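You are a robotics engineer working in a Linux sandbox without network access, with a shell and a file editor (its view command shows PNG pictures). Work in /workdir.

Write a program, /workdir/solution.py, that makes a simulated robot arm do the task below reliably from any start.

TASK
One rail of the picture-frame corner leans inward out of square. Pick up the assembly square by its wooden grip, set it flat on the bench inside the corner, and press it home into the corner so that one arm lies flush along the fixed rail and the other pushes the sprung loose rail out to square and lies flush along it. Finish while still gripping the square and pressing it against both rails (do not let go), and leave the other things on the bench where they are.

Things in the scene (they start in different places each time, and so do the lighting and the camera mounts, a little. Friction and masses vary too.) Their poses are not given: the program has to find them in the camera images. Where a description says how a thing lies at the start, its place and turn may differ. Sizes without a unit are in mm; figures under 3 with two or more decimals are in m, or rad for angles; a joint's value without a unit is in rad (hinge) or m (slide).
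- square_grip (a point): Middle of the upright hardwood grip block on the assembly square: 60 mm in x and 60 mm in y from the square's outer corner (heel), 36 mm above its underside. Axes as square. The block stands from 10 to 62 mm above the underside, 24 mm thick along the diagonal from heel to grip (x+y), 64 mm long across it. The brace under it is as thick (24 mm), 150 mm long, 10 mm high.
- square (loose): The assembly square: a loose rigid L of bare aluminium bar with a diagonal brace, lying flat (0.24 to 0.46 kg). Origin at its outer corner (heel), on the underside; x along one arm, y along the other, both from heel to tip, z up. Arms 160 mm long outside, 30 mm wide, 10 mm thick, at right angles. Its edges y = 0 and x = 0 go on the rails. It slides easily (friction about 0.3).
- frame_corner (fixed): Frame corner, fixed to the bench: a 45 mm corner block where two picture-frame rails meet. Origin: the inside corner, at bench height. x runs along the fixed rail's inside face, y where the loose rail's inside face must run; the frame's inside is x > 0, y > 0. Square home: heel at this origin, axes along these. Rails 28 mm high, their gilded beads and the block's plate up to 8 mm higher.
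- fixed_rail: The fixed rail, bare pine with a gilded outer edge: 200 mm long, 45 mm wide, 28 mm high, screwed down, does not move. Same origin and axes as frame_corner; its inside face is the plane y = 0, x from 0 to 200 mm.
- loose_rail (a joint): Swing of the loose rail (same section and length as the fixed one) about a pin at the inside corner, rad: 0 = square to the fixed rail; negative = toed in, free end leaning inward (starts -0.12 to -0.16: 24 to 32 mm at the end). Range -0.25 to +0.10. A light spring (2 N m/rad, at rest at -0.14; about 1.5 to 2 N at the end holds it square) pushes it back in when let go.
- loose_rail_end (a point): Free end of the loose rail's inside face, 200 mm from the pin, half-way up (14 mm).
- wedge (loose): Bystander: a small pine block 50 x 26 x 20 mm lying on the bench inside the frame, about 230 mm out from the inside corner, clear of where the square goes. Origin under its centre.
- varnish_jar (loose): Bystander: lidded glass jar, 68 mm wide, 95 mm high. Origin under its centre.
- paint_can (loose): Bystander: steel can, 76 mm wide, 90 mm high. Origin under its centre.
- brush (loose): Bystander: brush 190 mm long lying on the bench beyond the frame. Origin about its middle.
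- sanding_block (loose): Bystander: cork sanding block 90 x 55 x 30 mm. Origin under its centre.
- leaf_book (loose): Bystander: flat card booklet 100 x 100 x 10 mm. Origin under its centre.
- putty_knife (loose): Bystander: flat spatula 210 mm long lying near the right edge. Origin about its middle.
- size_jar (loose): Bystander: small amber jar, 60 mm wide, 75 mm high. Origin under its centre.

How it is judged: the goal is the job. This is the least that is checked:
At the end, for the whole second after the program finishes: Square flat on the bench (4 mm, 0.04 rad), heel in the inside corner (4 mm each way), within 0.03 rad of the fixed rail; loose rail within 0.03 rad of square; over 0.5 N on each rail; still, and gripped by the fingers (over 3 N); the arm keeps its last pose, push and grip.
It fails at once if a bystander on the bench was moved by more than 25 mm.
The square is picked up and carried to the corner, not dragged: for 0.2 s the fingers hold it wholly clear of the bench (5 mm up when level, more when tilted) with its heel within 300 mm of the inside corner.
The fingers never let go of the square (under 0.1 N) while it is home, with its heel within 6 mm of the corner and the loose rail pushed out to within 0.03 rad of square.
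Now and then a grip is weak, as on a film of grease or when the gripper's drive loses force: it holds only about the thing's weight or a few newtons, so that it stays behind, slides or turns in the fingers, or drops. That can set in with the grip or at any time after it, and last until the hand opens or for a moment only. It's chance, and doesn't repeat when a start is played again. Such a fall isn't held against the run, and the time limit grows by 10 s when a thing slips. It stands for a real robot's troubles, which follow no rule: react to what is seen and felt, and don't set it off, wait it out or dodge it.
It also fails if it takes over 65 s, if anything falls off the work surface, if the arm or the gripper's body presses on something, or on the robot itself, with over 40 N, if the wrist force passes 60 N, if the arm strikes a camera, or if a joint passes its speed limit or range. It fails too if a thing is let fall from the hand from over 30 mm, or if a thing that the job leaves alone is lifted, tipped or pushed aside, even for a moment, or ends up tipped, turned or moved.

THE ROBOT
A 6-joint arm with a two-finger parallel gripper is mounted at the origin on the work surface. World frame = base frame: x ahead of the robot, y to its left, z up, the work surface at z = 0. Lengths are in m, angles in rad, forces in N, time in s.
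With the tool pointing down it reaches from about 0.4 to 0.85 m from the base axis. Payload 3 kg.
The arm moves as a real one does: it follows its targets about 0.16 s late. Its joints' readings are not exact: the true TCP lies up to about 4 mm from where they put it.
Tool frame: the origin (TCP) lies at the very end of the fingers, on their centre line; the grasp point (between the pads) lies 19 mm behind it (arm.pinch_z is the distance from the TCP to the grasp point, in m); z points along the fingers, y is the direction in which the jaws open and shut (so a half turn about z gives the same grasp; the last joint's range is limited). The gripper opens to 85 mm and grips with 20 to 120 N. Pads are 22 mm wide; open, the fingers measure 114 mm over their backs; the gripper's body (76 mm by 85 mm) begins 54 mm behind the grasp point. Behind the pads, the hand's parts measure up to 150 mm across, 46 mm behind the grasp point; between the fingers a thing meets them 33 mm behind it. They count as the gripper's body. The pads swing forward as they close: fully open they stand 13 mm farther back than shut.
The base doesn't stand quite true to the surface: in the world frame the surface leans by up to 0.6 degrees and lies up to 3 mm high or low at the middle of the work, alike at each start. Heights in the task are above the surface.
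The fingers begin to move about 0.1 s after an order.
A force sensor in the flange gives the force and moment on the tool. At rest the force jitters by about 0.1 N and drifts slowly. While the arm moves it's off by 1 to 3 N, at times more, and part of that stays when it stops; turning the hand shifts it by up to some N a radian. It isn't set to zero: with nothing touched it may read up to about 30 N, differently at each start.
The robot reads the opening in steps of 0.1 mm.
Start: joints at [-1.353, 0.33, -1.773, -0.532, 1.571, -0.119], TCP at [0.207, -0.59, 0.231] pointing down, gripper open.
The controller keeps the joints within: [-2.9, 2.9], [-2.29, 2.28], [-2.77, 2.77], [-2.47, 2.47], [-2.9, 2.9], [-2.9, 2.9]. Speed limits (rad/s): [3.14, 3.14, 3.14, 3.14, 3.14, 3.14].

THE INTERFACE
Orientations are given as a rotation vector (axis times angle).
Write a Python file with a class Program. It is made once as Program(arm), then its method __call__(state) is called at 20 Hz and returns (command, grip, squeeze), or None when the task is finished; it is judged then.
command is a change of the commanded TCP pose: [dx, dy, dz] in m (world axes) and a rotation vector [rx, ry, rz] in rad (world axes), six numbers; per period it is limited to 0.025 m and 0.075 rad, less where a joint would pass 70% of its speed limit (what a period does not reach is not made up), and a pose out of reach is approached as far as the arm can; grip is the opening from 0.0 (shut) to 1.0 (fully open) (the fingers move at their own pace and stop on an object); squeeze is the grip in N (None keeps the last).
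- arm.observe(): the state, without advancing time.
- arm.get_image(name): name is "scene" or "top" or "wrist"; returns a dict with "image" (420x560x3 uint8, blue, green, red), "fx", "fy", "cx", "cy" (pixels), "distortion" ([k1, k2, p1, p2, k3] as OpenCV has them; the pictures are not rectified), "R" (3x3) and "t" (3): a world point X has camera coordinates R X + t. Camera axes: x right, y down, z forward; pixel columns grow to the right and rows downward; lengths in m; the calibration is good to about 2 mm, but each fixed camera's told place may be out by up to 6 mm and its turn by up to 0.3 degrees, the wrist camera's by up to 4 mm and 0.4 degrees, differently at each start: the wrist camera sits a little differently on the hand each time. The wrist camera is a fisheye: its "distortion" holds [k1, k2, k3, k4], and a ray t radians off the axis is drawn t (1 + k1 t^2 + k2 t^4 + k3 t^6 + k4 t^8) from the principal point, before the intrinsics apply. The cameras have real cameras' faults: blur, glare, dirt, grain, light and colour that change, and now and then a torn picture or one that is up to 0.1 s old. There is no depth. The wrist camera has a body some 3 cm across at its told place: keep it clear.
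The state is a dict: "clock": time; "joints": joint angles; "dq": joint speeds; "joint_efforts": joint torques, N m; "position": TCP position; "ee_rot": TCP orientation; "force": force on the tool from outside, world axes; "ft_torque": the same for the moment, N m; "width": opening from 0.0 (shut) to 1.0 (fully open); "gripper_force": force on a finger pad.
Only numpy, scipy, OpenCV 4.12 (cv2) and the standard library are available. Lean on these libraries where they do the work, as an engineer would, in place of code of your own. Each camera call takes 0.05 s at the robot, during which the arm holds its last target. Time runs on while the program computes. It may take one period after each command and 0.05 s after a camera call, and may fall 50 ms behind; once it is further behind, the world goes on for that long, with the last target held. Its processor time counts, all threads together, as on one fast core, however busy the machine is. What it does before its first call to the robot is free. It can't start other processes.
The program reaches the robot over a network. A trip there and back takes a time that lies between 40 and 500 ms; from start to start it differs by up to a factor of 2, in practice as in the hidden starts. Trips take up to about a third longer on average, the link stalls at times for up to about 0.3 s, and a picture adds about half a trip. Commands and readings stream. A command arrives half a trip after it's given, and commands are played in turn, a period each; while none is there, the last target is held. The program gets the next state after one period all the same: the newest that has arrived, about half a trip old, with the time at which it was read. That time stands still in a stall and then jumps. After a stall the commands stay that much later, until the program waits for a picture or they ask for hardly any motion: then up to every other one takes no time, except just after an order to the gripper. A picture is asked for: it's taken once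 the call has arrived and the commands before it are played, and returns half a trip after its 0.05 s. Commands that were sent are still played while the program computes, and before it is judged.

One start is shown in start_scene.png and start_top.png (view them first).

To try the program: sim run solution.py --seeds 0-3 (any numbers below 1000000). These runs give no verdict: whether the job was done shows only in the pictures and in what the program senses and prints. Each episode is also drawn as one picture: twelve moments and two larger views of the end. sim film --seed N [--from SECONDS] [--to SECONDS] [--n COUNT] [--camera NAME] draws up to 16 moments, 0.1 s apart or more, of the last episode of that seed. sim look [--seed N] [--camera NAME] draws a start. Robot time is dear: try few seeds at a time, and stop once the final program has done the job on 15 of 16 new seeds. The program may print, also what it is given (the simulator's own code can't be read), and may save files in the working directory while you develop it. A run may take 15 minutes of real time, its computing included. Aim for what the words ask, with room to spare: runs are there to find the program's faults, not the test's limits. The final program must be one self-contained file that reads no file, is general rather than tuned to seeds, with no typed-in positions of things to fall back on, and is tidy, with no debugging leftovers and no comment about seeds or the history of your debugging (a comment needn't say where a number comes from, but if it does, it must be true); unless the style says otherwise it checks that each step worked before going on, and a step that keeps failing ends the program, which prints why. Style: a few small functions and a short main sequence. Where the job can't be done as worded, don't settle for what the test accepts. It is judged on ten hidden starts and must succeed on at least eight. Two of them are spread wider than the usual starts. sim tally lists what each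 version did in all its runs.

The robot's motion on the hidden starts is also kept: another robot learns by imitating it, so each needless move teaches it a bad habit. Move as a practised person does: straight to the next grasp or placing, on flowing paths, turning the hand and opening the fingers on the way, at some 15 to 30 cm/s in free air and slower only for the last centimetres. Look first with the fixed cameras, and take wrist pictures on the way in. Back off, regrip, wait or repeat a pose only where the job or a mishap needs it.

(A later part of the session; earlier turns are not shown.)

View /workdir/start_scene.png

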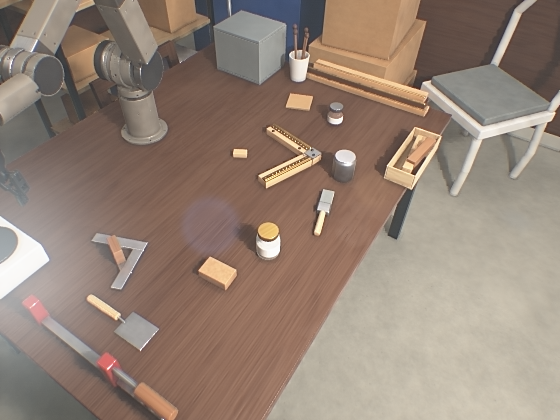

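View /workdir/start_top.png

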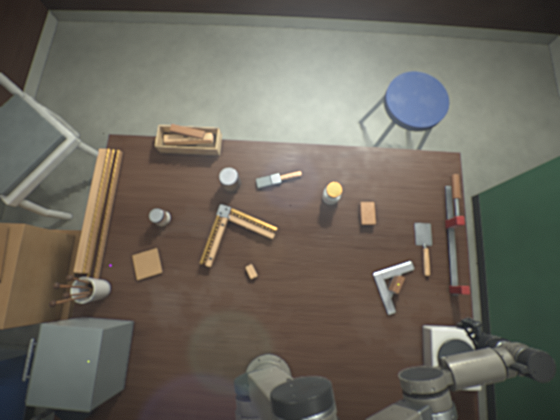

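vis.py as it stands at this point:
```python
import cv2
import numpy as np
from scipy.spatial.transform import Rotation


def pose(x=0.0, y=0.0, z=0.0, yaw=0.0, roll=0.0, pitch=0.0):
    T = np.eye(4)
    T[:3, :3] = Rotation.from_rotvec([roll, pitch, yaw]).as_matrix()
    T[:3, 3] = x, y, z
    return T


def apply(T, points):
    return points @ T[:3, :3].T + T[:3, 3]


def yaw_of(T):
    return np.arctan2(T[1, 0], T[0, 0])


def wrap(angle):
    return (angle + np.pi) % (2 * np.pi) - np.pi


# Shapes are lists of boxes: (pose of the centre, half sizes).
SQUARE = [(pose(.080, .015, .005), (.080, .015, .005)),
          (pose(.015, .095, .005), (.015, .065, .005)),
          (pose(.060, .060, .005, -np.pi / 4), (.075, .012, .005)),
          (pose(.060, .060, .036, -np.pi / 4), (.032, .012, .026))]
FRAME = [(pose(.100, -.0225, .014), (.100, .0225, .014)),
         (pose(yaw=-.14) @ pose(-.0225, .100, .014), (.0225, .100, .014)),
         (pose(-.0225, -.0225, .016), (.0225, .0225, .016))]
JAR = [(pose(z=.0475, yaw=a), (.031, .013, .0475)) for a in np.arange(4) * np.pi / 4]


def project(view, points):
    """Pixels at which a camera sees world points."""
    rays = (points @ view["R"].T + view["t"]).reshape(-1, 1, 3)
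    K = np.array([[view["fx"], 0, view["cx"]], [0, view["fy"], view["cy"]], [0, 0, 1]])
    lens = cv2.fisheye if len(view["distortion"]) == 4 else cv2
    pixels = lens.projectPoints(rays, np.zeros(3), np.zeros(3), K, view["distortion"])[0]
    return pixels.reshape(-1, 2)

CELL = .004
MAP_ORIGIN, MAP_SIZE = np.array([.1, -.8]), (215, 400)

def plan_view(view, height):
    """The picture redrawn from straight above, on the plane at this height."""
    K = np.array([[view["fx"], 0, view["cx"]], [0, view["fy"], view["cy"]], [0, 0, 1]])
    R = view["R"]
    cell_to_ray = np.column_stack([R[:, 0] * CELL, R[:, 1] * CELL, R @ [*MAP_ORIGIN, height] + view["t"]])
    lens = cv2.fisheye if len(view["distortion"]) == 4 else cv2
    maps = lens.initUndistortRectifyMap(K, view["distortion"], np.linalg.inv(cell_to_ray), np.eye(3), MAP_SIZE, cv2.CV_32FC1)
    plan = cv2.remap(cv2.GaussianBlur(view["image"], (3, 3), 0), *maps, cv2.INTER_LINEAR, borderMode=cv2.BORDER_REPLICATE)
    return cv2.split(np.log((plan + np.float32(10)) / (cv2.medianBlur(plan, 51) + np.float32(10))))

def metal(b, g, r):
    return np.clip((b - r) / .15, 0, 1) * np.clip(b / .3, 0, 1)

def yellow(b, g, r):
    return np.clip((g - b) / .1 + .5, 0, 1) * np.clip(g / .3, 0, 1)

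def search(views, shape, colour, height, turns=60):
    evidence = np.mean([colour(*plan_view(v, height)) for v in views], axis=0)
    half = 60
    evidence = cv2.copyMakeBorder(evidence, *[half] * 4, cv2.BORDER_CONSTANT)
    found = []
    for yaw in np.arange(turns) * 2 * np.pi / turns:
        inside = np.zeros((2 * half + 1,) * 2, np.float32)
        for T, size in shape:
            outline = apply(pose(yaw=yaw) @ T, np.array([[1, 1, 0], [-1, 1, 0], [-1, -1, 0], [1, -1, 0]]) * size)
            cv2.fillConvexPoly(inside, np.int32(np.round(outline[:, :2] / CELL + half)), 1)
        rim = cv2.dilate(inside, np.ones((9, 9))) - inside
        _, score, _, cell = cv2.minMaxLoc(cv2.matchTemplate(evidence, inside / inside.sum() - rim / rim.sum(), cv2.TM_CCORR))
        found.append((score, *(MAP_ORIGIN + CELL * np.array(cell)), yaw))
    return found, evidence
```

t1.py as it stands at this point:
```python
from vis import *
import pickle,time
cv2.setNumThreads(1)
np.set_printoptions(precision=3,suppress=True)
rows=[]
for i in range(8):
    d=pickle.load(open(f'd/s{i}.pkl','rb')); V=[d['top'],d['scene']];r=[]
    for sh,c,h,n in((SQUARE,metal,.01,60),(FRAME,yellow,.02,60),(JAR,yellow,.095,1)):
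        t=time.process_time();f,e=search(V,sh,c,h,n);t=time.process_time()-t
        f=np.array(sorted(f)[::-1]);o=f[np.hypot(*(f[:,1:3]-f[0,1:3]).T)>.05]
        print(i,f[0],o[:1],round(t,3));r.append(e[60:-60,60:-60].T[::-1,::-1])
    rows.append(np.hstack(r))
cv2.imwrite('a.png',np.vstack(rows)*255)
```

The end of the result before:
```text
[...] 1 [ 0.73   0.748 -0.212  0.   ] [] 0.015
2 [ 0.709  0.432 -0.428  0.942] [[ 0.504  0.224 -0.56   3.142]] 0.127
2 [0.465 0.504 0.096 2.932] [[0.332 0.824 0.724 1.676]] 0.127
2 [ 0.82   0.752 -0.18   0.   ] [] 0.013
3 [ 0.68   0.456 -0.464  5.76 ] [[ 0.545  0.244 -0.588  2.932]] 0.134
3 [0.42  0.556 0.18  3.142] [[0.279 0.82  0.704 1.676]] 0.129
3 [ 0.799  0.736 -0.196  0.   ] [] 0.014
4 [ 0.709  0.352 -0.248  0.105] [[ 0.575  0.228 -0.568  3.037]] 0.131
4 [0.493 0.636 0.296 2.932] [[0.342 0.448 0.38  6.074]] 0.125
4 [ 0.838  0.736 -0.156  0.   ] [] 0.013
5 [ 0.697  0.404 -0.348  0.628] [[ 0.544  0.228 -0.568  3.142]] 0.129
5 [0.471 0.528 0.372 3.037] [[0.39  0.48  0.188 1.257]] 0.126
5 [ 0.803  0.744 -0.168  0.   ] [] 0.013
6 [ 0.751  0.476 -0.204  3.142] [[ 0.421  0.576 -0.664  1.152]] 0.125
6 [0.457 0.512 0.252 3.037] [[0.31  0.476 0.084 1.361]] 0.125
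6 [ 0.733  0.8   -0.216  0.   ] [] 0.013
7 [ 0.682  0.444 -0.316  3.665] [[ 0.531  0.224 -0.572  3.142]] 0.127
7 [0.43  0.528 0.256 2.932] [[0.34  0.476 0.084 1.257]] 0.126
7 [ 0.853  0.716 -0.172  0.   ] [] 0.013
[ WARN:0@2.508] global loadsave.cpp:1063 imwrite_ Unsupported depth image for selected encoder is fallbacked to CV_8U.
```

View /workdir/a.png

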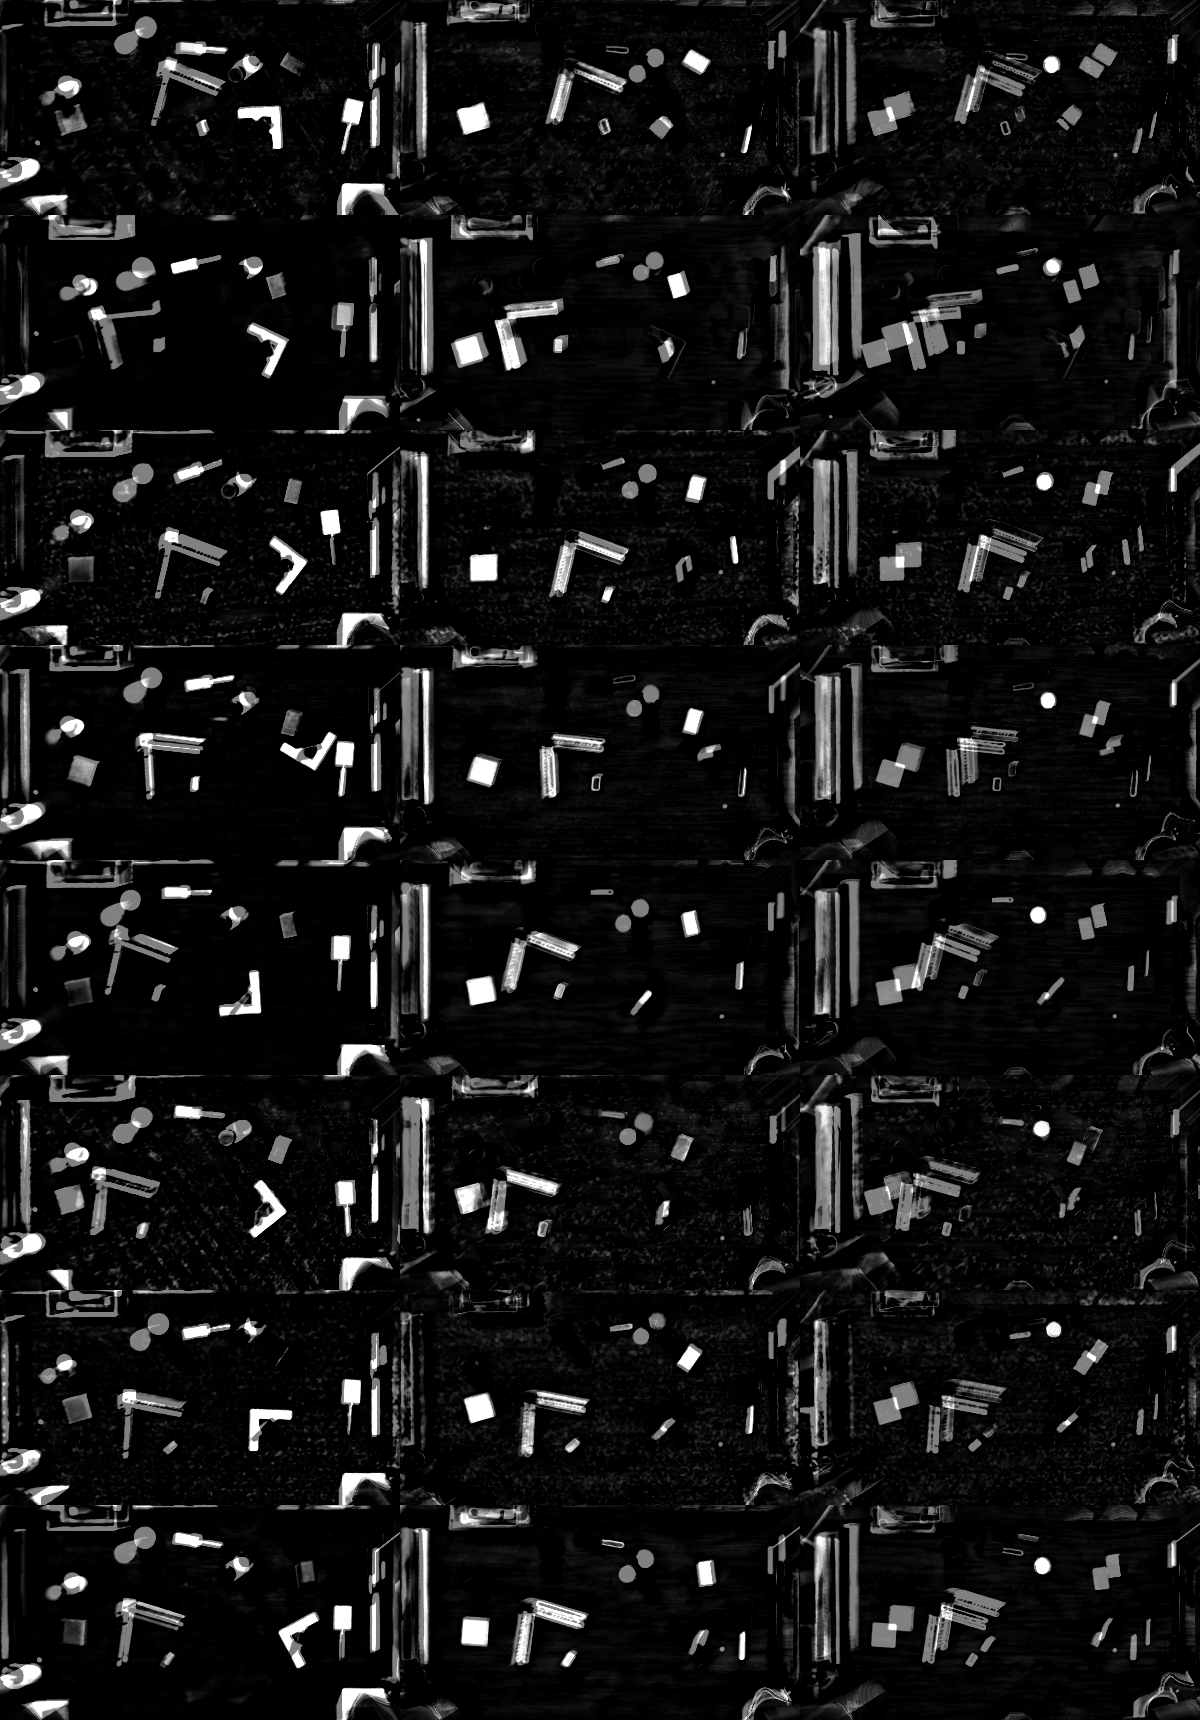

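```bash
cd /workdir; python3 - <<'E'
s=open('vis.py').read()
s=s[:s.index('def search')].replace("np.array([.1, -.8]), (215, 400)","np.array([.2, -.72]), (180, 340)")
s+='''
def pale(b, g, r):
    return np.clip(np.minimum(g, r + .15) / .35, 0, 1)

def search(views, shape, colour, height, turns=60):
    """Match the shape's footprint against the bench: (score from 0 to 1, rough pose)."""
    evidence = np.mean([colour(*plan_view(view, height)) for view in views], axis=0)
    found = []
    for yaw in np.arange(turns) * 2 * np.pi / turns:
        inside = np.zeros((121, 121), np.float32)
        for T, size in shape:
            outline = apply(pose(yaw=yaw) @ T, np.array([[1, 1, 0], [-1, 1, 0], [-1, -1, 0], [1, -1, 0]]) * size)
            cv2.fillConvexPoly(inside, np.int32(np.round(outline[:, :2] / CELL + 60)), 1)
        rim = cv2.dilate(inside, np.ones((9, 9))) - inside
        match = cv2.filter2D(evidence, -1, inside / inside.sum() - rim / rim.sum(), borderType=cv2.BORDER_CONSTANT)
        _, score, _, cell = cv2.minMaxLoc(match)
        found.append((score, pose(*MAP_ORIGIN + CELL * np.array(cell), yaw=yaw)))
    return max(found, key=lambda f: f[0])


def visible_edges(shape, eye):
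    """Points along the shape's edges that can be seen from `eye`, and the edges' directions."""
    points, directions = [], []
    for T, size in shape:
        for axis in range(3):
            along = np.linspace(-1, 1, 2 + int(size[axis] / .003))[1:-1]
            unit = np.roll([(s, a, b) for s in along for a in (-1, 1) for b in (-1, 1)], axis, axis=1)
            points.append(apply(T, unit * size))
            directions.append(np.tile(T[:3, axis], (len(unit), 1)))
    points, directions = np.vstack(points), np.vstack(directions)
    hidden, owners = False, 0
    for T, size in shape:
        start, end = apply(np.linalg.inv(T), points), apply(np.linalg.inv(T), eye)
        cuts = (np.array([-1, 1])[:, None, None] * (np.array(size) - 1e-4) - start) / (end - start + 1e-12)
        hidden |= cuts.max(0).min(1) > np.maximum(cuts.min(0).max(1), 0)
        owners += np.all(np.abs(start) < np.array(size) + 1e-4, axis=1)
    keep = ~hidden & (owners == 1)
    return points[keep], directions[keep]


def fit(view, shape, T, reach, freedom=(.01, .01, .001, .1, .001, .001)):
    """Pull the shape's edges onto the picture's: (share of edges found, pose)."""
    image = cv2.GaussianBlur(np.sqrt(np.float32(view["image"])), (0, 0), .8)
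    points, directions = visible_edges(shape, apply(np.linalg.inv(T), -view["R"].T @ view["t"]))
    def drawn(q, shift=0):
        return project(view, apply(T @ pose(*q), points + shift))
    q, prior = np.zeros(6), np.diag(1 / np.square(freedom))
    for width in np.geomspace(reach, 1, 4):
        pixels = drawn(q)
        normals = (drawn(q, directions * 1e-4) - pixels)[:, ::-1] * [1, -1]
        normals /= np.linalg.norm(normals, axis=1, keepdims=True)
        J = np.column_stack([np.sum((drawn(q + dq) - pixels) * normals, 1) / 1e-5 for dq in np.eye(6) * 1e-5])
        offsets = np.arange(-2 * width - 3, 2 * width + 3, .5)
        grid = np.float32(pixels[:, None] + offsets[:, None] * normals[:, None])
        profile = cv2.remap(image, grid, None, cv2.INTER_LINEAR, borderMode=cv2.BORDER_REPLICATE)
        clear = cv2.remap(view["clear"], grid, None, cv2.INTER_NEAREST)
        slope = np.sum(np.gradient(profile, .5, axis=1) ** 2, axis=2) * clear
        slope /= slope.max(1, keepdims=True) + .1
        dq = np.zeros(6)
        for _ in range(8):
            pull = slope ** 2 * np.exp(-.5 * ((offsets - (J @ dq)[:, None]) / width) ** 2)
            weight = pull.max(1)
            target = pull @ offsets / (pull.sum(1) + 1e-9)
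            dq = np.linalg.solve(J.T * weight @ J / 10 + prior, J.T @ (weight * target) / 10 - prior @ q)
        q += dq
    return np.sum(weight > .2) / max(clear[:, len(offsets) // 2].sum(), 60), T @ pose(*q)
'''
open('vis.py','w').write(s)
E
cat > dr.py <<'E'
import cv2,numpy as np
def draw(S,v,items,crop=None,k=4):
    im=cv2.resize(v['image'],None,fx=k,fy=k,interpolation=cv2.INTER_CUBIC)
    for sh,T,col in items:
        p,_=S.visible_edges(sh,S.apply(np.linalg.inv(T),-v['R'].T@v['t']))
        px=(S.project(v,S.apply(T,p))+.5)*k-.5
        for x in px: cv2.circle(im,tuple(np.int32(np.round(x))),1,col,-1)
    if crop: im=cv2.getRectSubPix(im,(crop,crop),tuple(np.round(px.mean(0))+.5))
    return im
E
cat > t1.py <<'E'
from vis import *
import vis,pickle,time
from dr import draw
cv2.setNumThreads(1)
np.set_printoptions(precision=4,suppress=True)
rows=[]
for i in range(8):
    d=pickle.load(open(f'd/s{i}.pkl','rb')); V=[d['top'],d['scene']];r=[]
    for v in V:v['clear']=np.ones((420,560),'f4')
    for sh,c,h,n in((SQUARE,metal,.01,60),(FRAME,pale,.02,60)):
        sc,T=search(V,sh,c,h,n);o=[]
        for v in V:
            t=time.process_time();f,U=fit(v,sh,T,3);t=time.process_time()-t
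            o+=[round(float(f),2),np.r_[U[:3,3],yaw_of(U)]];r.append(draw(vis,v,[(sh,U,(0,255,0))],400))
        print(i,round(sc,2),*o,round(t,3))
    rows.append(np.hstack(r))
cv2.imwrite('a.png',np.vstack(rows[:4]))
E
OPENBLAS_NUM_THREADS=1 python3 t1.py
```

View /workdir/a.png

```text
0 0.69 0.88 [ 0.5284 -0.3184  0.      1.6433] 0.96 [ 0.5258 -0.3152  0.      1.6333] 0.008
0 0.56 0.99 [0.6675 0.0974 0.     2.8804] 0.71 [0.6612 0.1053 0.0001 2.882 ] 0.008
1 0.64 0.94 [ 0.4508 -0.3477 -0.      1.1257] 0.93 [ 0.4593 -0.3559 -0.0001  1.1242] 0.007
1 0.57 0.99 [ 0.5434  0.3684  0.     -2.9034] 0.84 [ 0.5497  0.3658 -0.     -2.9049] 0.008
2 0.71 0.94 [ 0.4328 -0.4302  0.      0.9199] 0.95 [ 0.4258 -0.4274  0.      0.9222] 0.007
2 0.64 0.99 [0.5041 0.0916 0.     2.9177] 0.7 [0.4949 0.0974 0.0001 2.9209] 0.008
3 0.68 0.94 [ 0.4557 -0.4626  0.     -0.5418] 0.96 [ 0.4557 -0.4613 -0.     -0.5448] 0.007
3 0.51 0.98 [ 0.552   0.1836  0.     -3.1014] 0.71 [ 0.5539  0.1837  0.     -3.1144] 0.008
4 0.71 0.99 [ 0.3523 -0.2436  0.      0.0678] 0.95 [ 0.3456 -0.2444  0.0001  0.077 ] 0.007
4 0.55 1.0 [ 0.6345  0.2897 -0.      2.9172] 0.64 [0.6284 0.2928 0.     2.9179] 0.01
5 0.7 0.96 [ 0.4091 -0.3435  0.      0.6671] 0.97 [ 0.409  -0.3486 -0.      0.6695] 0.006
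5 0.52 0.9 [0.5335 0.3735 0.0001 3.0039] 0.73 [0.5309 0.3712 0.0002 3.0092] 0.008
6 0.75 0.98 [ 0.4771 -0.2053  0.      3.1157] 0.94 [ 0.4753 -0.2065 -0.      3.1123] 0.007
6 0.56 1.0 [0.5048 0.2541 0.     3.0805] 0.6 [0.5    0.2557 0.0001 3.09  ] 0.008
7 0.68 0.93 [ 0.45   -0.3194  0.0001 -2.6294] 0.91 [ 0.4464 -0.3171 -0.     -2.6501] 0.008
7 0.55 1.0 [0.5245 0.2566 0.     2.9878] 0.64 [0.5247 0.262  0.0001 2.977 ] 0.008
```

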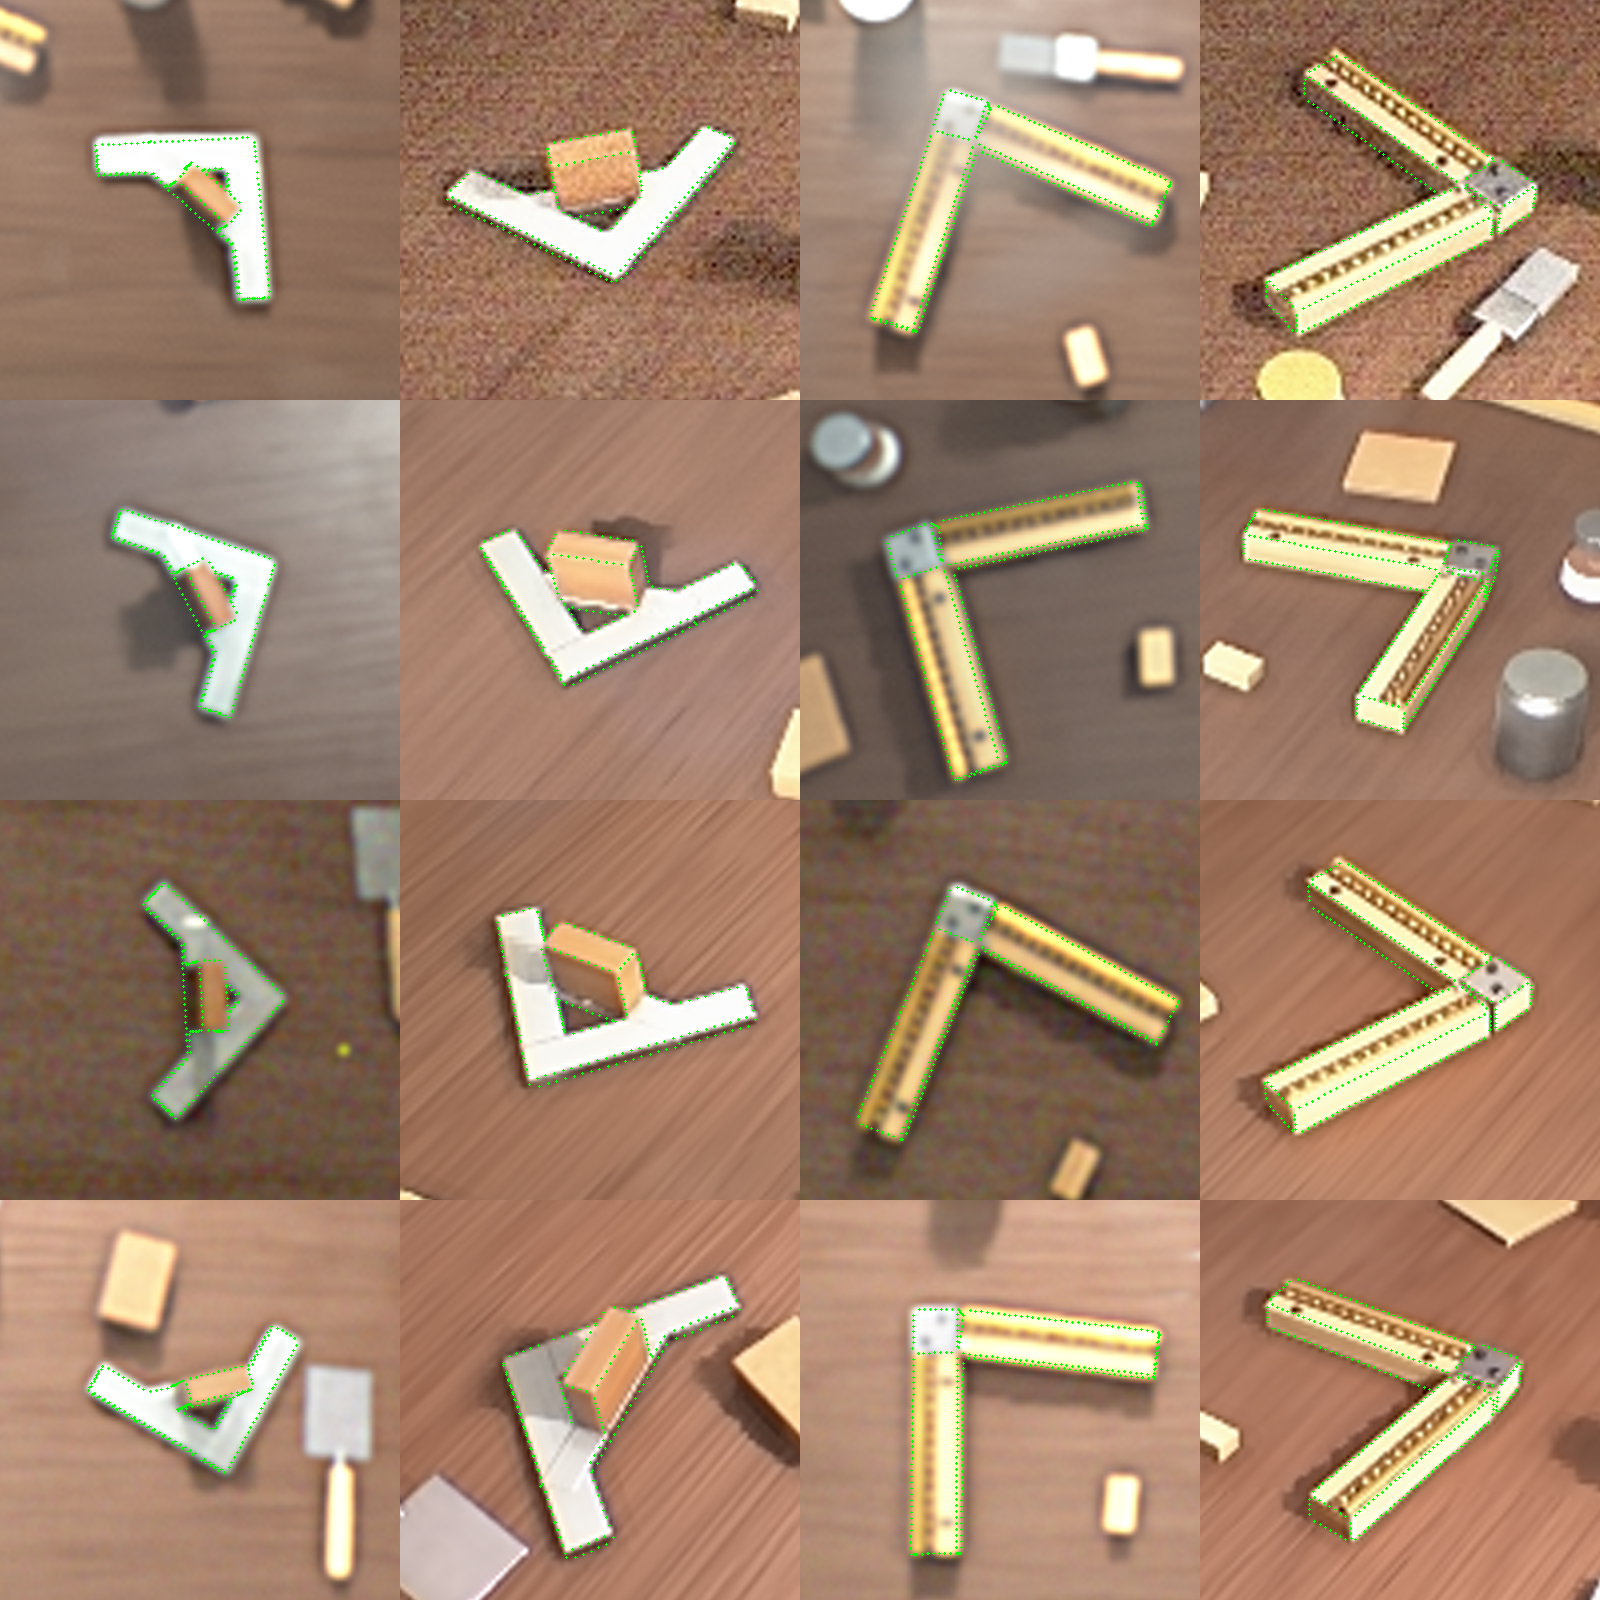

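```bash
cd /workdir; cp vis.py probe.py; cat >> probe.py <<'E'

import pickle
class Program:
    def __init__(s, arm):
        s.arm=arm; s.steps=s.run(); s.grip=1.; s.log=[]; s.pics=[]; s.tag=''
    def __call__(s, st):
        s.st=st
        if not s.log:
            s.t=np.r_[st['position'],yaw_of(Rotation.from_rotvec(st['ee_rot']).as_matrix())]
        n=next(s.steps,None)
        s.log.append((s.tag,s.t.copy(),st))
        if n is None:
            pickle.dump((s.log,s.pics),open('/workdir/d/p_%d.pkl'%int(abs(s.pics[0]['t'][0])*1e7),'wb'));return None
        d=n-s.t; s.t=n
        return [*d[:3],0,0,d[3]],s.grip,80
    def look(s,n):
        v=s.arm.get_image(n); v['clear']=np.ones((420,560),'f4'); v['st']=s.arm.observe(); s.pics.append(v); return v
    def move(s,*legs):
        P=[s.t]
        for g,v in legs:
            n=int(max(np.linalg.norm(g[:3]-P[-1][:3])/v,abs(g[3]-P[-1][3])/1.3)/.05)+1
            P+=list(np.linspace(P[-1],g,n+1)[1:])
        k=np.hanning(11)[1:-1];k/=k.sum()
        P=np.pad(P,((7,8),(0,0)),mode='edge')
        for i in range(len(P)-8): yield k@P[i:i+9]
    def wait(s,n):
        for _ in range(n): yield s.t
    def creep(s,d,lim,N):
        f0=s.st['force']
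        for _ in range(N):
            if (f0-s.st['force'])@d>lim: break
            yield s.t+np.r_[d,0]*.0003
        yield from s.wait(20)
    def run(s):
        V=[s.look('top'),s.look('scene')]
        S=fit(V[0],SQUARE,search(V,SQUARE,metal,.01)[1],3)[1]
        F=fit(V[0],FRAME,search(V,FRAME,pale,.02)[1],3)[1]
        G=np.array([.06,.06,0]); g=apply(S,G); h=apply(F,G+[.045,.02,0])
        opts=[]
        for k in range(-3,4):
            a=yaw_of(S)-np.pi/4+k*np.pi; b=a+wrap(yaw_of(F)-yaw_of(S))
            if abs(np.arctan2(g[1],g[0])-.15-a)<2.75 and abs(np.arctan2(h[1],h[0])-.15-b)<2.75: opts.append((abs(a-s.t[3]),a,b))
        _,a,b=min(opts);print(a,b)
        s.tag='go';yield from s.move((np.r_[g[:2],.13,a],.25))
        s.look('wrist');yield from s.wait(8);s.look('wrist')
        yield from s.move((np.r_[g[:2],.021,a],.1))
        s.tag='close';s.grip=0;yield from s.wait(25);s.look('wrist')
        s.tag='carry';yield from s.move((np.r_[g[:2],.09,a],.15),(np.r_[h[:2],.09,b],.25))
        s.look('wrist');yield from s.wait(8);s.look('wrist');s.look('top');s.look('scene')
        s.tag='down';yield from s.move((np.r_[h[:2],.03,b],.1));yield from s.wait(8);s.look('wrist')
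        s.tag='z';yield from s.creep(np.array([0,0,-1.]),4,70)
        s.tag='y';yield from s.creep(-F[:3,1],7,120)
        s.tag='x';yield from s.creep(-F[:3,0],16,200)
        s.look('wrist')
E
time sim run probe.py --seeds 0-1; ls d pics
```

```text
seed 0: stopped at 21.54 s: the force at the wrist passed 60 N (21.54 s, 0.41 s of it while the program computed)
  peaks (forces smoothed over 0.04 s; joint_speed as a share of its limit): {'wrist_N': 60.02, 'joint_speed': 0.33}
  printed:
    -2.2836716796921364 -1.0465796794226172
seed 1: stopped at 22.45 s: the force at the wrist passed 60 N (22.45 s, 0.42 s of it while the program computed)
  peaks (forces smoothed over 0.04 s; joint_speed as a share of its limit): {'wrist_N': 60.24, 'joint_speed': 0.45}
  printed:
    -2.801340639312513 -0.5471939760554516
seed 0 drawn, picture: /workdir/pics/film_10_0.png
seed 1 drawn, picture: /workdir/pics/film_10_1.png
2 run
d:
s0.pkl
s1.pkl
s2.pkl
s3.pkl
s4.pkl
s5.pkl
s6.pkl
s7.pkl

pics:
film_10_0.png
film_10_1.png

real	0m16.929s
user	0m0.023s
sys	0m0.000s
```

View /workdir/pics/film_10_0.png

```bash
cd /workdir; sed -i "s/        if n is None:/        if n is None or np.linalg.norm(st['force']-s.log[0][2]['force'])>35:/" probe.py; sim run probe.py --seeds 0; cat > pl.py <<'E'
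import pickle,sys,numpy as np
from scipy.spatial.transform import Rotation as R
np.set_printoptions(precision=2,suppress=True,linewidth=200)
L,P=pickle.load(open(sys.argv[1],'rb'))
for i,(tag,t,s) in enumerate(L):
    if i%3 and i<len(L)-30: continue
    e=(R.from_rotvec(s['ee_rot'])*R.from_euler('xz',[np.pi,t[3]]).inv()).as_rotvec()
    print(tag,round(s['clock'],2),t[:3]*1e3,(s['position']-t[:3])*1e3,(e*1e3).round(),s['force']-L[0][2]['force'],s['ft_torque']-L[0][2]['ft_torque'],round(s['width']*85,1),round(s['gripper_force'],1))
E
python3 pl.py d/p_512440.pkl
```

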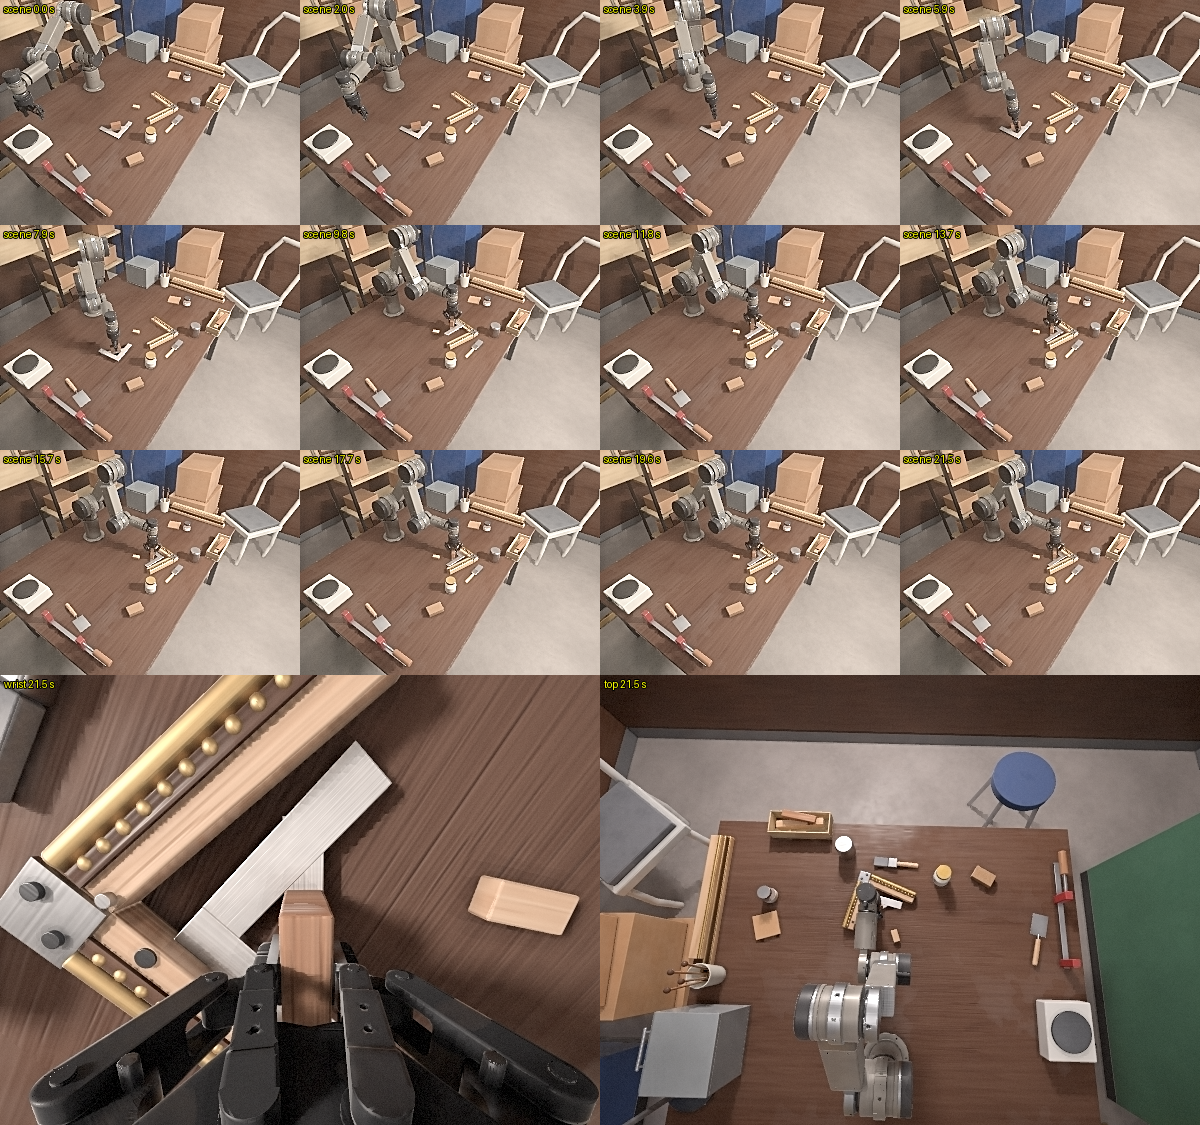

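```text
seed 0: ran (16.67 s, 0.42 s of it while the program computed)
  peaks (forces smoothed over 0.04 s; joint_speed as a share of its limit): {'wrist_N': 34.68, 'joint_speed': 0.33}
  printed:
    -2.2836716796921364 -1.0465796794226172
seed 0 drawn, picture: /workdir/pics/film_11_0.png
1 run
go 0.0 [ 206.51 -589.66  230.76] [0. 0. 0.] [ 1.  0. -0.] [0. 0. 0.] [0. 0. 0.] 85.1 0.0
go 1.09 [ 208.91 -586.61  229.82] [-2.4  -3.02  0.9 ] [ 1.  0. 10.] [0.07 0.08 0.04] [-0.02  0.   -0.02] 85.1 0.0
go 1.23 [ 222.02 -569.99  224.69] [-15.52 -19.64   6.03] [ 1.  0. 63.] [ 0.1  -0.14  0.13] [ 0.   -0.   -0.01] 85.1 0.0
go 1.4 [ 243.32 -542.98  216.36] [-35.5  -43.62  13.25] [  2.   0. 133.] [-0.6   0.6  -0.66] [-0.02  0.05 -0.01] 85.1 0.0
go 1.52 [ 265.41 -514.97  207.73] [-50.24 -62.72  19.34] [  1.   0. 195.] [-1.   -0.47  0.59] [-0.05  0.03 -0.  ] 85.1 0.0
go 1.69 [ 287.5  -486.97  199.09] [-53.11 -66.93  20.6 ] [  2.   0. 208.] [ 0.06 -0.85 -0.64] [-0.02  0.02  0.  ] 85.1 0.0
go 1.82 [ 309.6  -458.96  190.45] [-56.02 -71.1   21.91] [  1.   0. 222.] [ 1.05 -0.21  0.18] [ 0.02 -0.04  0.02] 85.1 0.0
go 1.99 [ 331.69 -430.95  181.82] [-53.56 -68.28  21.05] [  1.   0. 213.] [ 1.65 -0.31 -0.19] [ 0.01 -0.04  0.01] 85.1 0.0
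go 2.13 [ 353.78 -402.94  173.18] [-54.7  -69.92  21.56] [  1.   0. 218.] [ 1.74 -0.54  0.22] [ 0.03 -0.07  0.01] 85.1 0.0
go 2.27 [ 375.87 -374.94  164.55] [-55.85 -71.54  22.  ] [  1.   0. 223.] [ 2.67 -0.62  0.36] [ 0.01 -0.08 -0.  ] 85.1 0.0
go 2.41 [ 397.96 -346.93  155.91] [-58.24 -74.72  23.06] [  1.   0. 233.] [ 3.28 -1.62 -0.58] [ 0.01 -0.09 -0.  ] 85.1 0.0
go 2.58 [ 420.05 -318.92  147.27] [-55.37 -72.18  25.17] [ -4.  -2. 223.] [ 2.71 -2.38  0.17] [ 0.02 -0.13  0.01] 85.1 0.0
go 2.73 [ 442.   -291.09  138.69] [-53.59 -70.85  26.28] [ -7.  -4. 217.] [ 4.35 -1.96 -1.43] [ 0.01 -0.14  0.02] 85.1 0.0
go 2.91 [ 458.88 -269.69  132.09] [-44.5  -59.65  22.82] [ -6.  -5. 181.] [ 4.63 -3.72 -0.39] [-0.02 -0.18  0.02] 85.1 0.0
go 3.05 [ 464.09 -263.08  130.05] [-28.89 -40.13  16.8 ] [ -6.  -6. 118.] [ 4.74 -4.31  0.3 ] [-0.   -0.2   0.03] 85.1 0.0
go 3.52 [ 464.23 -262.91  130.  ] [-1.18 -0.77  1.8 ] [-1. -1.  1.] [ 4.29 -3.61 -0.23] [-0.   -0.2   0.02] 85.1 0.0
go 3.67 [ 464.23 -262.91  130.  ] [-1.01  0.01  0.48] [ 1.  1. -0.] [ 4.42 -4.16 -0.46] [-0.   -0.18  0.01] 85.1 0.0
go 3.82 [ 464.23 -262.91  130.  ] [-0.93  0.3  -0.07] [ 1.  1. -0.] [ 4.74 -4.12 -0.29] [-0.02 -0.24  0.02] 85.1 0.0
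go 4.28 [ 464.23 -262.91  128.38] [-0.1  -0.12  2.01] [ 0.  0. -0.] [ 4.8  -4.01 -0.41] [-0.01 -0.22  0.01] 85.1 0.0
go 4.42 [ 464.23 -262.91  119.56] [-0.06 -0.11 10.81] [ 0.  0. -0.] [ 4.65 -3.8  -0.32] [-0.02 -0.23  0.01] 85.1 0.0
go 4.56 [ 464.23 -262.91  105.23] [ 0.45 -0.49 24.56] [-1. -1. -0.] [ 4.83 -3.69 -0.1 ] [-0.   -0.2   0.04] 85.1 0.0
go 4.73 [ 464.23 -262.91   90.36] [ 2.87 -2.4  33.94] [-5. -6. -0.] [ 5.03 -4.56  1.16] [-0.03 -0.21  0.02] 85.1 0.0
go 4.88 [ 464.23 -262.91   75.5 ] [ 2.01 -1.76 35.36] [-3. -4. -0.] [ 4.86 -4.21  0.32] [-0.   -0.22  0.03] 85.1 0.0
go 5.03 [ 464.23 -262.91   60.64] [ 2.02 -1.76 35.82] [-3. -4. -0.] [ 5.12 -4.27  0.11] [-0.01 -0.23  0.02] 85.1 0.0
go 5.17 [ 464.23 -262.91   45.77] [ 2.03 -1.78 36.67] [-3. -4. -0.] [ 4.05 -5.06 -0.05] [-0.03 -0.2  -0.  ] 85.1 0.0
go 5.33 [ 464.23 -262.91   31.44] [ 2.04 -1.77 36.09] [-3. -4. -0.] [ 4.32 -3.76 -1.24] [-0.   -0.19  0.01] 85.1 0.0
go 5.47 [ 464.23 -262.91   22.62] [ 2.06 -1.79 30.62] [-3. -4. -0.] [ 4.51 -3.94  0.14] [-0.01 -0.22  0.01] 85.1 0.0
close 5.63 [ 464.23 -262.91   21.  ] [ 1.74 -1.57 16.88] [-2. -3. -0.] [ 4.04 -3.63 -0.2 ] [ 0.01 -0.21  0.02] 85.1 0.0
close 5.79 [ 464.23 -262.91   21.  ] [ 0.85 -0.87  5.39] [-1. -1. -0.] [ 4.84 -4.3  -0.17] [-0.   -0.22  0.03] 85.1 0.0
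close 5.93 [ 464.23 -262.91   21.  ] [ 0.52 -0.63  1.66] [-1. -1. -0.] [ 5.08 -4.05 -0.29] [-0.02 -0.21  0.01] 84.5 0.0
close 6.08 [ 464.23 -262.91   21.  ] [ 0.48 -0.57  0.98] [-1. -1. -0.] [ 4.78 -3.79 -0.3 ] [ 0.   -0.22  0.02] 64.8 0.0
close 6.22 [ 464.23 -262.91   21.  ] [ 0.47 -0.52  0.88] [-1. -1. -0.] [ 4.73 -3.98 -0.38] [-0.01 -0.21  0.02] 43.8 0.0
close 6.38 [ 464.23 -262.91   21.  ] [ 0.57 -0.63  1.07] [-1. -2. -0.] [ 5.29 -3.37  1.52] [ 0.2  -0.15  0.01] 23.1 78.4
close 6.49 [ 464.23 -262.91   21.  ] [ 0.59 -0.64  1.1 ] [-1. -2. -0.] [ 4.88 -3.29  4.2 ] [ 0.21 -0.03  0.  ] 23.1 78.6
close 6.67 [ 464.23 -262.91   21.  ] [ 0.61 -0.65  1.12] [-1. -2. -0.] [ 4.74 -3.29  4.41] [ 0.21 -0.02  0.  ] 23.1 78.6
close 6.83 [ 464.23 -262.91   21.  ] [ 0.52 -0.61  1.09] [-1. -2. -0.] [ 7.94 -5.97  9.9 ] [-0.27 -0.59  0.02] 23.1 79.0
carry 7.28 [ 464.23 -262.91   21.74] [ 0.53 -0.59  0.35] [-1. -2. -0.] [ 7.91 -5.97  9.63] [-0.25 -0.59  0.  ] 23.1 79.0
carry 7.44 [ 464.23 -262.91   30.15] [ 0.52 -0.58 -8.08] [-1. -2. -0.] [ 7.75 -6.05  9.73] [-0.27 -0.59  0.01] 23.1 79.0
carry 7.6 [ 464.23 -262.91   48.6 ] [  0.48  -0.59 -26.54] [-1. -2. -0.] [ 7.82 -6.09  9.81] [-0.26 -0.57  0.01] 23.1 79.0
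carry 7.74 [ 464.29 -262.68   69.17] [ -1.35   0.55 -44.11] [ 3.  4. -1.] [ 4.33 -3.3  -5.92] [ 0.04 -0.19  0.02] 23.1 78.4
carry 7.9 [ 466.5  -254.24   84.99] [ -2.85  -8.39 -42.72] [  2.   2. -35.] [ 4.79 -3.24 -4.54] [ 0.   -0.21  0.01] 23.1 78.4
carry 8.05 [ 473.65 -226.9    89.87] [-10.3  -35.41 -28.35] [   2.    3. -144.] [ 4.52 -3.92 -5.11] [-0.03 -0.2   0.02] 23.1 78.4
carry 8.18 [ 482.96 -191.35   90.  ] [-18.05 -66.51 -13.82] [   1.    2. -273.] [ 3.39 -4.33 -4.37] [-0.09 -0.13  0.01] 23.1 78.4
carry 8.35 [ 492.32 -155.57   90.  ] [-20.47 -78.15  -2.96] [   1.    1. -316.] [ 3.41 -5.4  -3.75] [-0.08 -0.15  0.  ] 23.1 78.5
carry 8.49 [ 501.69 -119.79   90.  ] [-22.3  -82.65  -2.02] [   2.    5. -336.] [ 3.47 -2.51 -3.76] [-0.   -0.16  0.01] 23.1 78.5
carry 8.65 [511.05 -84.01  90.  ] [-23.18 -80.66  -3.13] [   3.   11. -330.] [ 3.26 -4.16 -5.59] [ 0.02 -0.14  0.02] 23.1 78.5
carry 8.8 [520.41 -48.23  90.  ] [-23.31 -80.86  -3.16] [   3.   11. -330.] [ 3.68 -1.17 -4.96] [ 0.02 -0.14  0.01] 23.1 78.5
carry 8.94 [529.78 -12.45  90.  ] [-25.07 -82.68  -3.15] [   2.   11. -338.] [ 0.72 -1.71 -4.77] [ 0.01 -0.05  0.01] 23.1 78.6
carry 9.06 [538.81  22.05  90.  ] [-27.66 -89.37  -1.76] [   1.    7. -365.] [-0.08 -1.14 -4.39] [0.02 0.   0.01] 23.1 78.5
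carry 9.25 [544.37  43.29  90.  ] [-20.22 -65.56   0.46] [   0.    2. -267.] [ 0.53 -0.39 -4.3 ] [0.01 0.   0.02] 23.1 78.6
carry 9.4 [545.39  47.19  90.  ] [-12.31 -35.24   0.47] [   0.    2. -145.] [-1.51  0.02 -3.55] [0.03 0.02 0.  ] 23.1 78.6
carry 9.88 [545.39  47.19  90.  ] [-0.73 -0.44  0.48] [ 0.  0. -2.] [-1.37 -0.25 -4.4 ] [-0.04  0.06 -0.02] 23.1 78.6
carry 10.01 [545.39  47.19  90.  ] [-0.34 -0.34  0.48] [ 0.  0. -1.] [-1.65 -0.34 -4.18] [-0.05  0.06 -0.02] 23.1 78.6
down 11.05 [545.39  47.19  89.9 ] [ 0.03 -0.23  0.64] [-0.  0. -0.] [-1.44 -0.03 -4.1 ] [-0.02  0.07 -0.02] 23.1 78.6
down 11.21 [545.39  47.19  86.37] [ 0.02 -0.21  4.15] [ 0.  0. -0.] [-1.47 -0.03 -4.17] [-0.03  0.08 -0.02] 23.1 78.6
down 11.36 [545.39  47.19  74.9 ] [-0.09 -0.27 15.35] [ 0.  1. -0.] [-1.95 -0.24 -3.93] [-0.05  0.1  -0.02] 23.1 78.6
down 11.52 [545.39  47.19  60.  ] [-0.9  -0.2  25.36] [ 0.  6. -0.] [-1.68  0.28 -4.67] [-0.02  0.08  0.  ] 23.1 78.6
down 11.66 [545.39  47.19  45.1 ] [ 1.69 -0.31 33.71] [-0. -1. -0.] [-1.28 -0.11 -3.53] [-0.01  0.07 -0.02] 23.1 78.6
down 11.78 [545.39  47.19  33.63] [ 2.94 -0.4  34.74] [-0. -4. -0.] [-0.64 -0.23 -4.18] [ 0.    0.07 -0.02] 23.1 78.6
down 11.96 [545.39  47.19  30.1 ] [ 2.68 -0.35 20.88] [-0. -3. -0.] [-0.56  0.1  -4.99] [-0.01  0.06 -0.  ] 23.1 78.6
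down 12.09 [545.39  47.19  30.  ] [ 1.81 -0.31  9.38] [-0. -2. -0.] [-0.9   0.46 -4.69] [-0.01  0.07  0.  ] 23.1 78.6
down 12.25 [545.39  47.19  30.  ] [ 0.8  -0.27  2.39] [ 0. -1. -0.] [-1.54  0.87 -4.51] [-0.01  0.09  0.01] 23.1 78.6
z 12.41 [545.39  47.19  30.  ] [ 0.41 -0.26  0.91] [-0. -1. -0.] [-2.01  0.66 -4.3 ] [ 0.    0.09 -0.01] 23.1 78.6
z 12.87 [545.39  47.19  29.1 ] [ 0.08 -0.25  1.47] [-0. -0. -0.] [-1.33  0.57 -4.15] [0.   0.06 0.  ] 23.1 78.6
z 13.03 [545.39  47.19  28.2 ] [ 0.05 -0.24  2.31] [-0. -0. -0.] [-1.21  0.33 -4.16] [-0.02  0.05 -0.01] 23.1 78.6
z 13.16 [545.39  47.19  27.3 ] [ 0.01 -0.21  2.66] [ 0.  0. -0.] [-1.14  0.48 -4.06] [-0.01  0.05 -0.  ] 23.1 78.6
z 13.32 [545.39  47.19  26.4 ] [-0.12 -0.21  2.53] [ 0.  0. -0.] [-1.68 -0.16 -4.31] [-0.02  0.08  0.  ] 23.1 78.6
z 13.47 [545.39  47.19  25.5 ] [-0.21 -0.22  2.48] [ 0.  0. -0.] [-2.12  0.36 -4.21] [-0.01  0.1   0.  ] 23.1 78.6
z 13.62 [545.39  47.19  24.6 ] [-0.32 -0.21  2.4 ] [ 0.  1. -0.] [-1.64  0.02 -4.48] [-0.04  0.07  0.  ] 23.1 78.6
z 13.72 [545.39  47.19  24.  ] [-0.38 -0.22  2.42] [ 0.  1. -0.] [-1.5   0.18 -4.53] [-0.03  0.06  0.  ] 23.1 78.6
z 13.78 [545.39  47.19  23.7 ] [-0.44 -0.19  2.35] [ 0.  1. -0.] [-1.28  0.16 -4.3 ] [-0.03  0.05 -0.02] 23.1 78.6
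z 13.82 [545.39  47.19  23.4 ] [-0.48 -0.22  2.3 ] [ 0.  1. -0.] [-1.4   0.21 -4.37] [-0.01  0.07 -0.01] 23.1 78.6
z 13.88 [545.39  47.19  23.1 ] [-0.49 -0.23  2.32] [ 0.  1. -0.] [-1.55  0.59 -4.11] [-0.01  0.06 -0.02] 23.1 78.6
z 13.93 [545.39  47.19  22.8 ] [-0.53 -0.17  2.3 ] [ 0.  1. -0.] [-1.57  0.18 -4.03] [-0.    0.08 -0.  ] 23.1 78.6
z 13.97 [545.39  47.19  22.5 ] [-0.58 -0.19  2.31] [ 0.  1. -0.] [-2.02  0.42 -3.93] [ 0.01  0.07 -0.01] 23.1 78.6
z 14.01 [545.39  47.19  22.2 ] [-0.59 -0.21  2.38] [ 0.  1. -0.] [-1.69  0.58 -4.05] [-0.02  0.08 -0.01] 23.1 78.6
z 14.07 [545.39  47.19  21.9 ] [-0.66 -0.19  2.23] [ 0.  1. -0.] [-1.5   0.63 -4.2 ] [-0.02  0.07 -0.01] 23.1 78.6
z 14.12 [545.39  47.19  21.6 ] [-0.7 -0.2  2.2] [ 0.  1. -0.] [-1.63  0.65 -4.26] [-0.01  0.09 -0.01] 23.1 78.6
z 14.18 [545.39  47.19  21.3 ] [-0.76 -0.2   2.1 ] [ 0.  1. -0.] [-1.49  0.42 -4.  ] [0.   0.07 0.01] 23.1 78.6
z 14.19 [545.39  47.19  21.  ] [-0.77 -0.2   2.36] [ 0.  1. -0.] [-1.51  0.26 -4.13] [ 0.    0.06 -0.01] 23.1 78.6
z 14.24 [545.39  47.19  20.7 ] [-0.81 -0.19  2.32] [ 0.  2. -0.] [-2.29  0.25 -2.96] [0.   0.1  0.01] 23.1 78.7
z 14.31 [545.39  47.19  20.4 ] [-0.65 -0.19  2.47] [ 0.  1. -0.] [-2.92  0.59  1.25] [ 0.06  0.   -0.02] 23.1 79.2
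z 14.36 [545.39  47.19  20.4 ] [-0.53 -0.22  2.36] [ 0.  0. -0.] [-3.8   0.56  4.72] [ 0.08 -0.   -0.01] 23.1 79.7
z 14.43 [545.39  47.19  20.4 ] [-0.37 -0.19  2.26] [-0. -1. -0.] [-5.86  0.63 12.  ] [ 0.06  0.37 -0.01] 23.1 80.7
z 14.47 [545.39  47.19  20.4 ] [-0.2  -0.21  2.27] [-0. -1. -0.] [-6.86  0.43 16.38] [-0.    0.72 -0.01] 23.1 81.3
z 14.52 [545.39  47.19  20.4 ] [-0.03 -0.22  2.26] [-0. -2. -0.] [-8.32  0.64 21.24] [-0.03  1.04  0.  ] 23.1 81.9
z 14.56 [545.39  47.19  20.4 ] [ 0.1  -0.24  2.21] [-0. -3. -0.] [-9.41  0.39 25.23] [-0.06  1.36  0.01] 23.1 82.4
z 14.62 [545.39  47.19  20.4 ] [ 0.28 -0.23  2.22] [-0. -4. -0.] [-10.51   0.43  29.38] [-0.09  1.71  0.02] 23.1 83.0
z 14.67 [545.39  47.19  20.4 ] [ 0.35 -0.24  2.22] [-0. -4. -0.] [-10.8    0.64  31.02] [-0.09  1.86  0.02] 23.1 83.2
z 14.72 [545.39  47.19  20.4 ] [ 0.4  -0.23  2.21] [-0. -4. -0.] [-11.06   0.69  31.87] [-0.09  1.94  0.02] 23.1 83.3
z 14.78 [545.39  47.19  20.4 ] [ 0.44 -0.26  2.2 ] [-0. -4. -0.] [-11.1    0.8   32.24] [-0.11  1.99 -0.  ] 23.1 83.4
z 14.81 [545.39  47.19  20.4 ] [ 0.46 -0.25  2.22] [-0. -5. -0.] [-11.04   0.89  32.47] [-0.12  2.01  0.01] 23.1 83.4
z 14.87 [545.39  47.19  20.4 ] [ 0.46 -0.27  2.21] [-0. -5. -0.] [-11.35   0.93  32.52] [-0.11  2.02  0.03] 23.1 83.4
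z 14.9 [545.39  47.19  20.4 ] [ 0.46 -0.23  2.22] [-0. -5. -0.] [-11.4    0.72  32.66] [-0.12  2.02  0.01] 23.1 83.4
z 14.98 [545.39  47.19  20.4 ] [ 0.46 -0.26  2.21] [-0. -5. -0.] [-11.6    0.84  32.82] [-0.14  2.07  0.02] 23.1 83.4
z 15.03 [545.39  47.19  20.4 ] [ 0.46 -0.24  2.21] [-0. -5. -0.] [-11.53   0.7   32.92] [-0.12  2.09  0.02] 23.1 83.4
z 15.07 [545.39  47.19  20.4 ] [ 0.46 -0.25  2.2 ] [-0. -5. -0.] [-11.62   0.77  32.95] [-0.12  2.09  0.  ] 23.1 83.4
z 15.12 [545.39  47.19  20.4 ] [ 0.44 -0.25  2.18] [-0. -5. -0.] [-11.73   0.82  32.95] [-0.11  2.12  0.01] 23.1 83.4
z 15.18 [545.39  47.19  20.4 ] [ 0.48 -0.23  2.21] [-0. -5. -0.] [-11.67   0.82  33.05] [-0.14  2.11  0.02] 23.1 83.4
```

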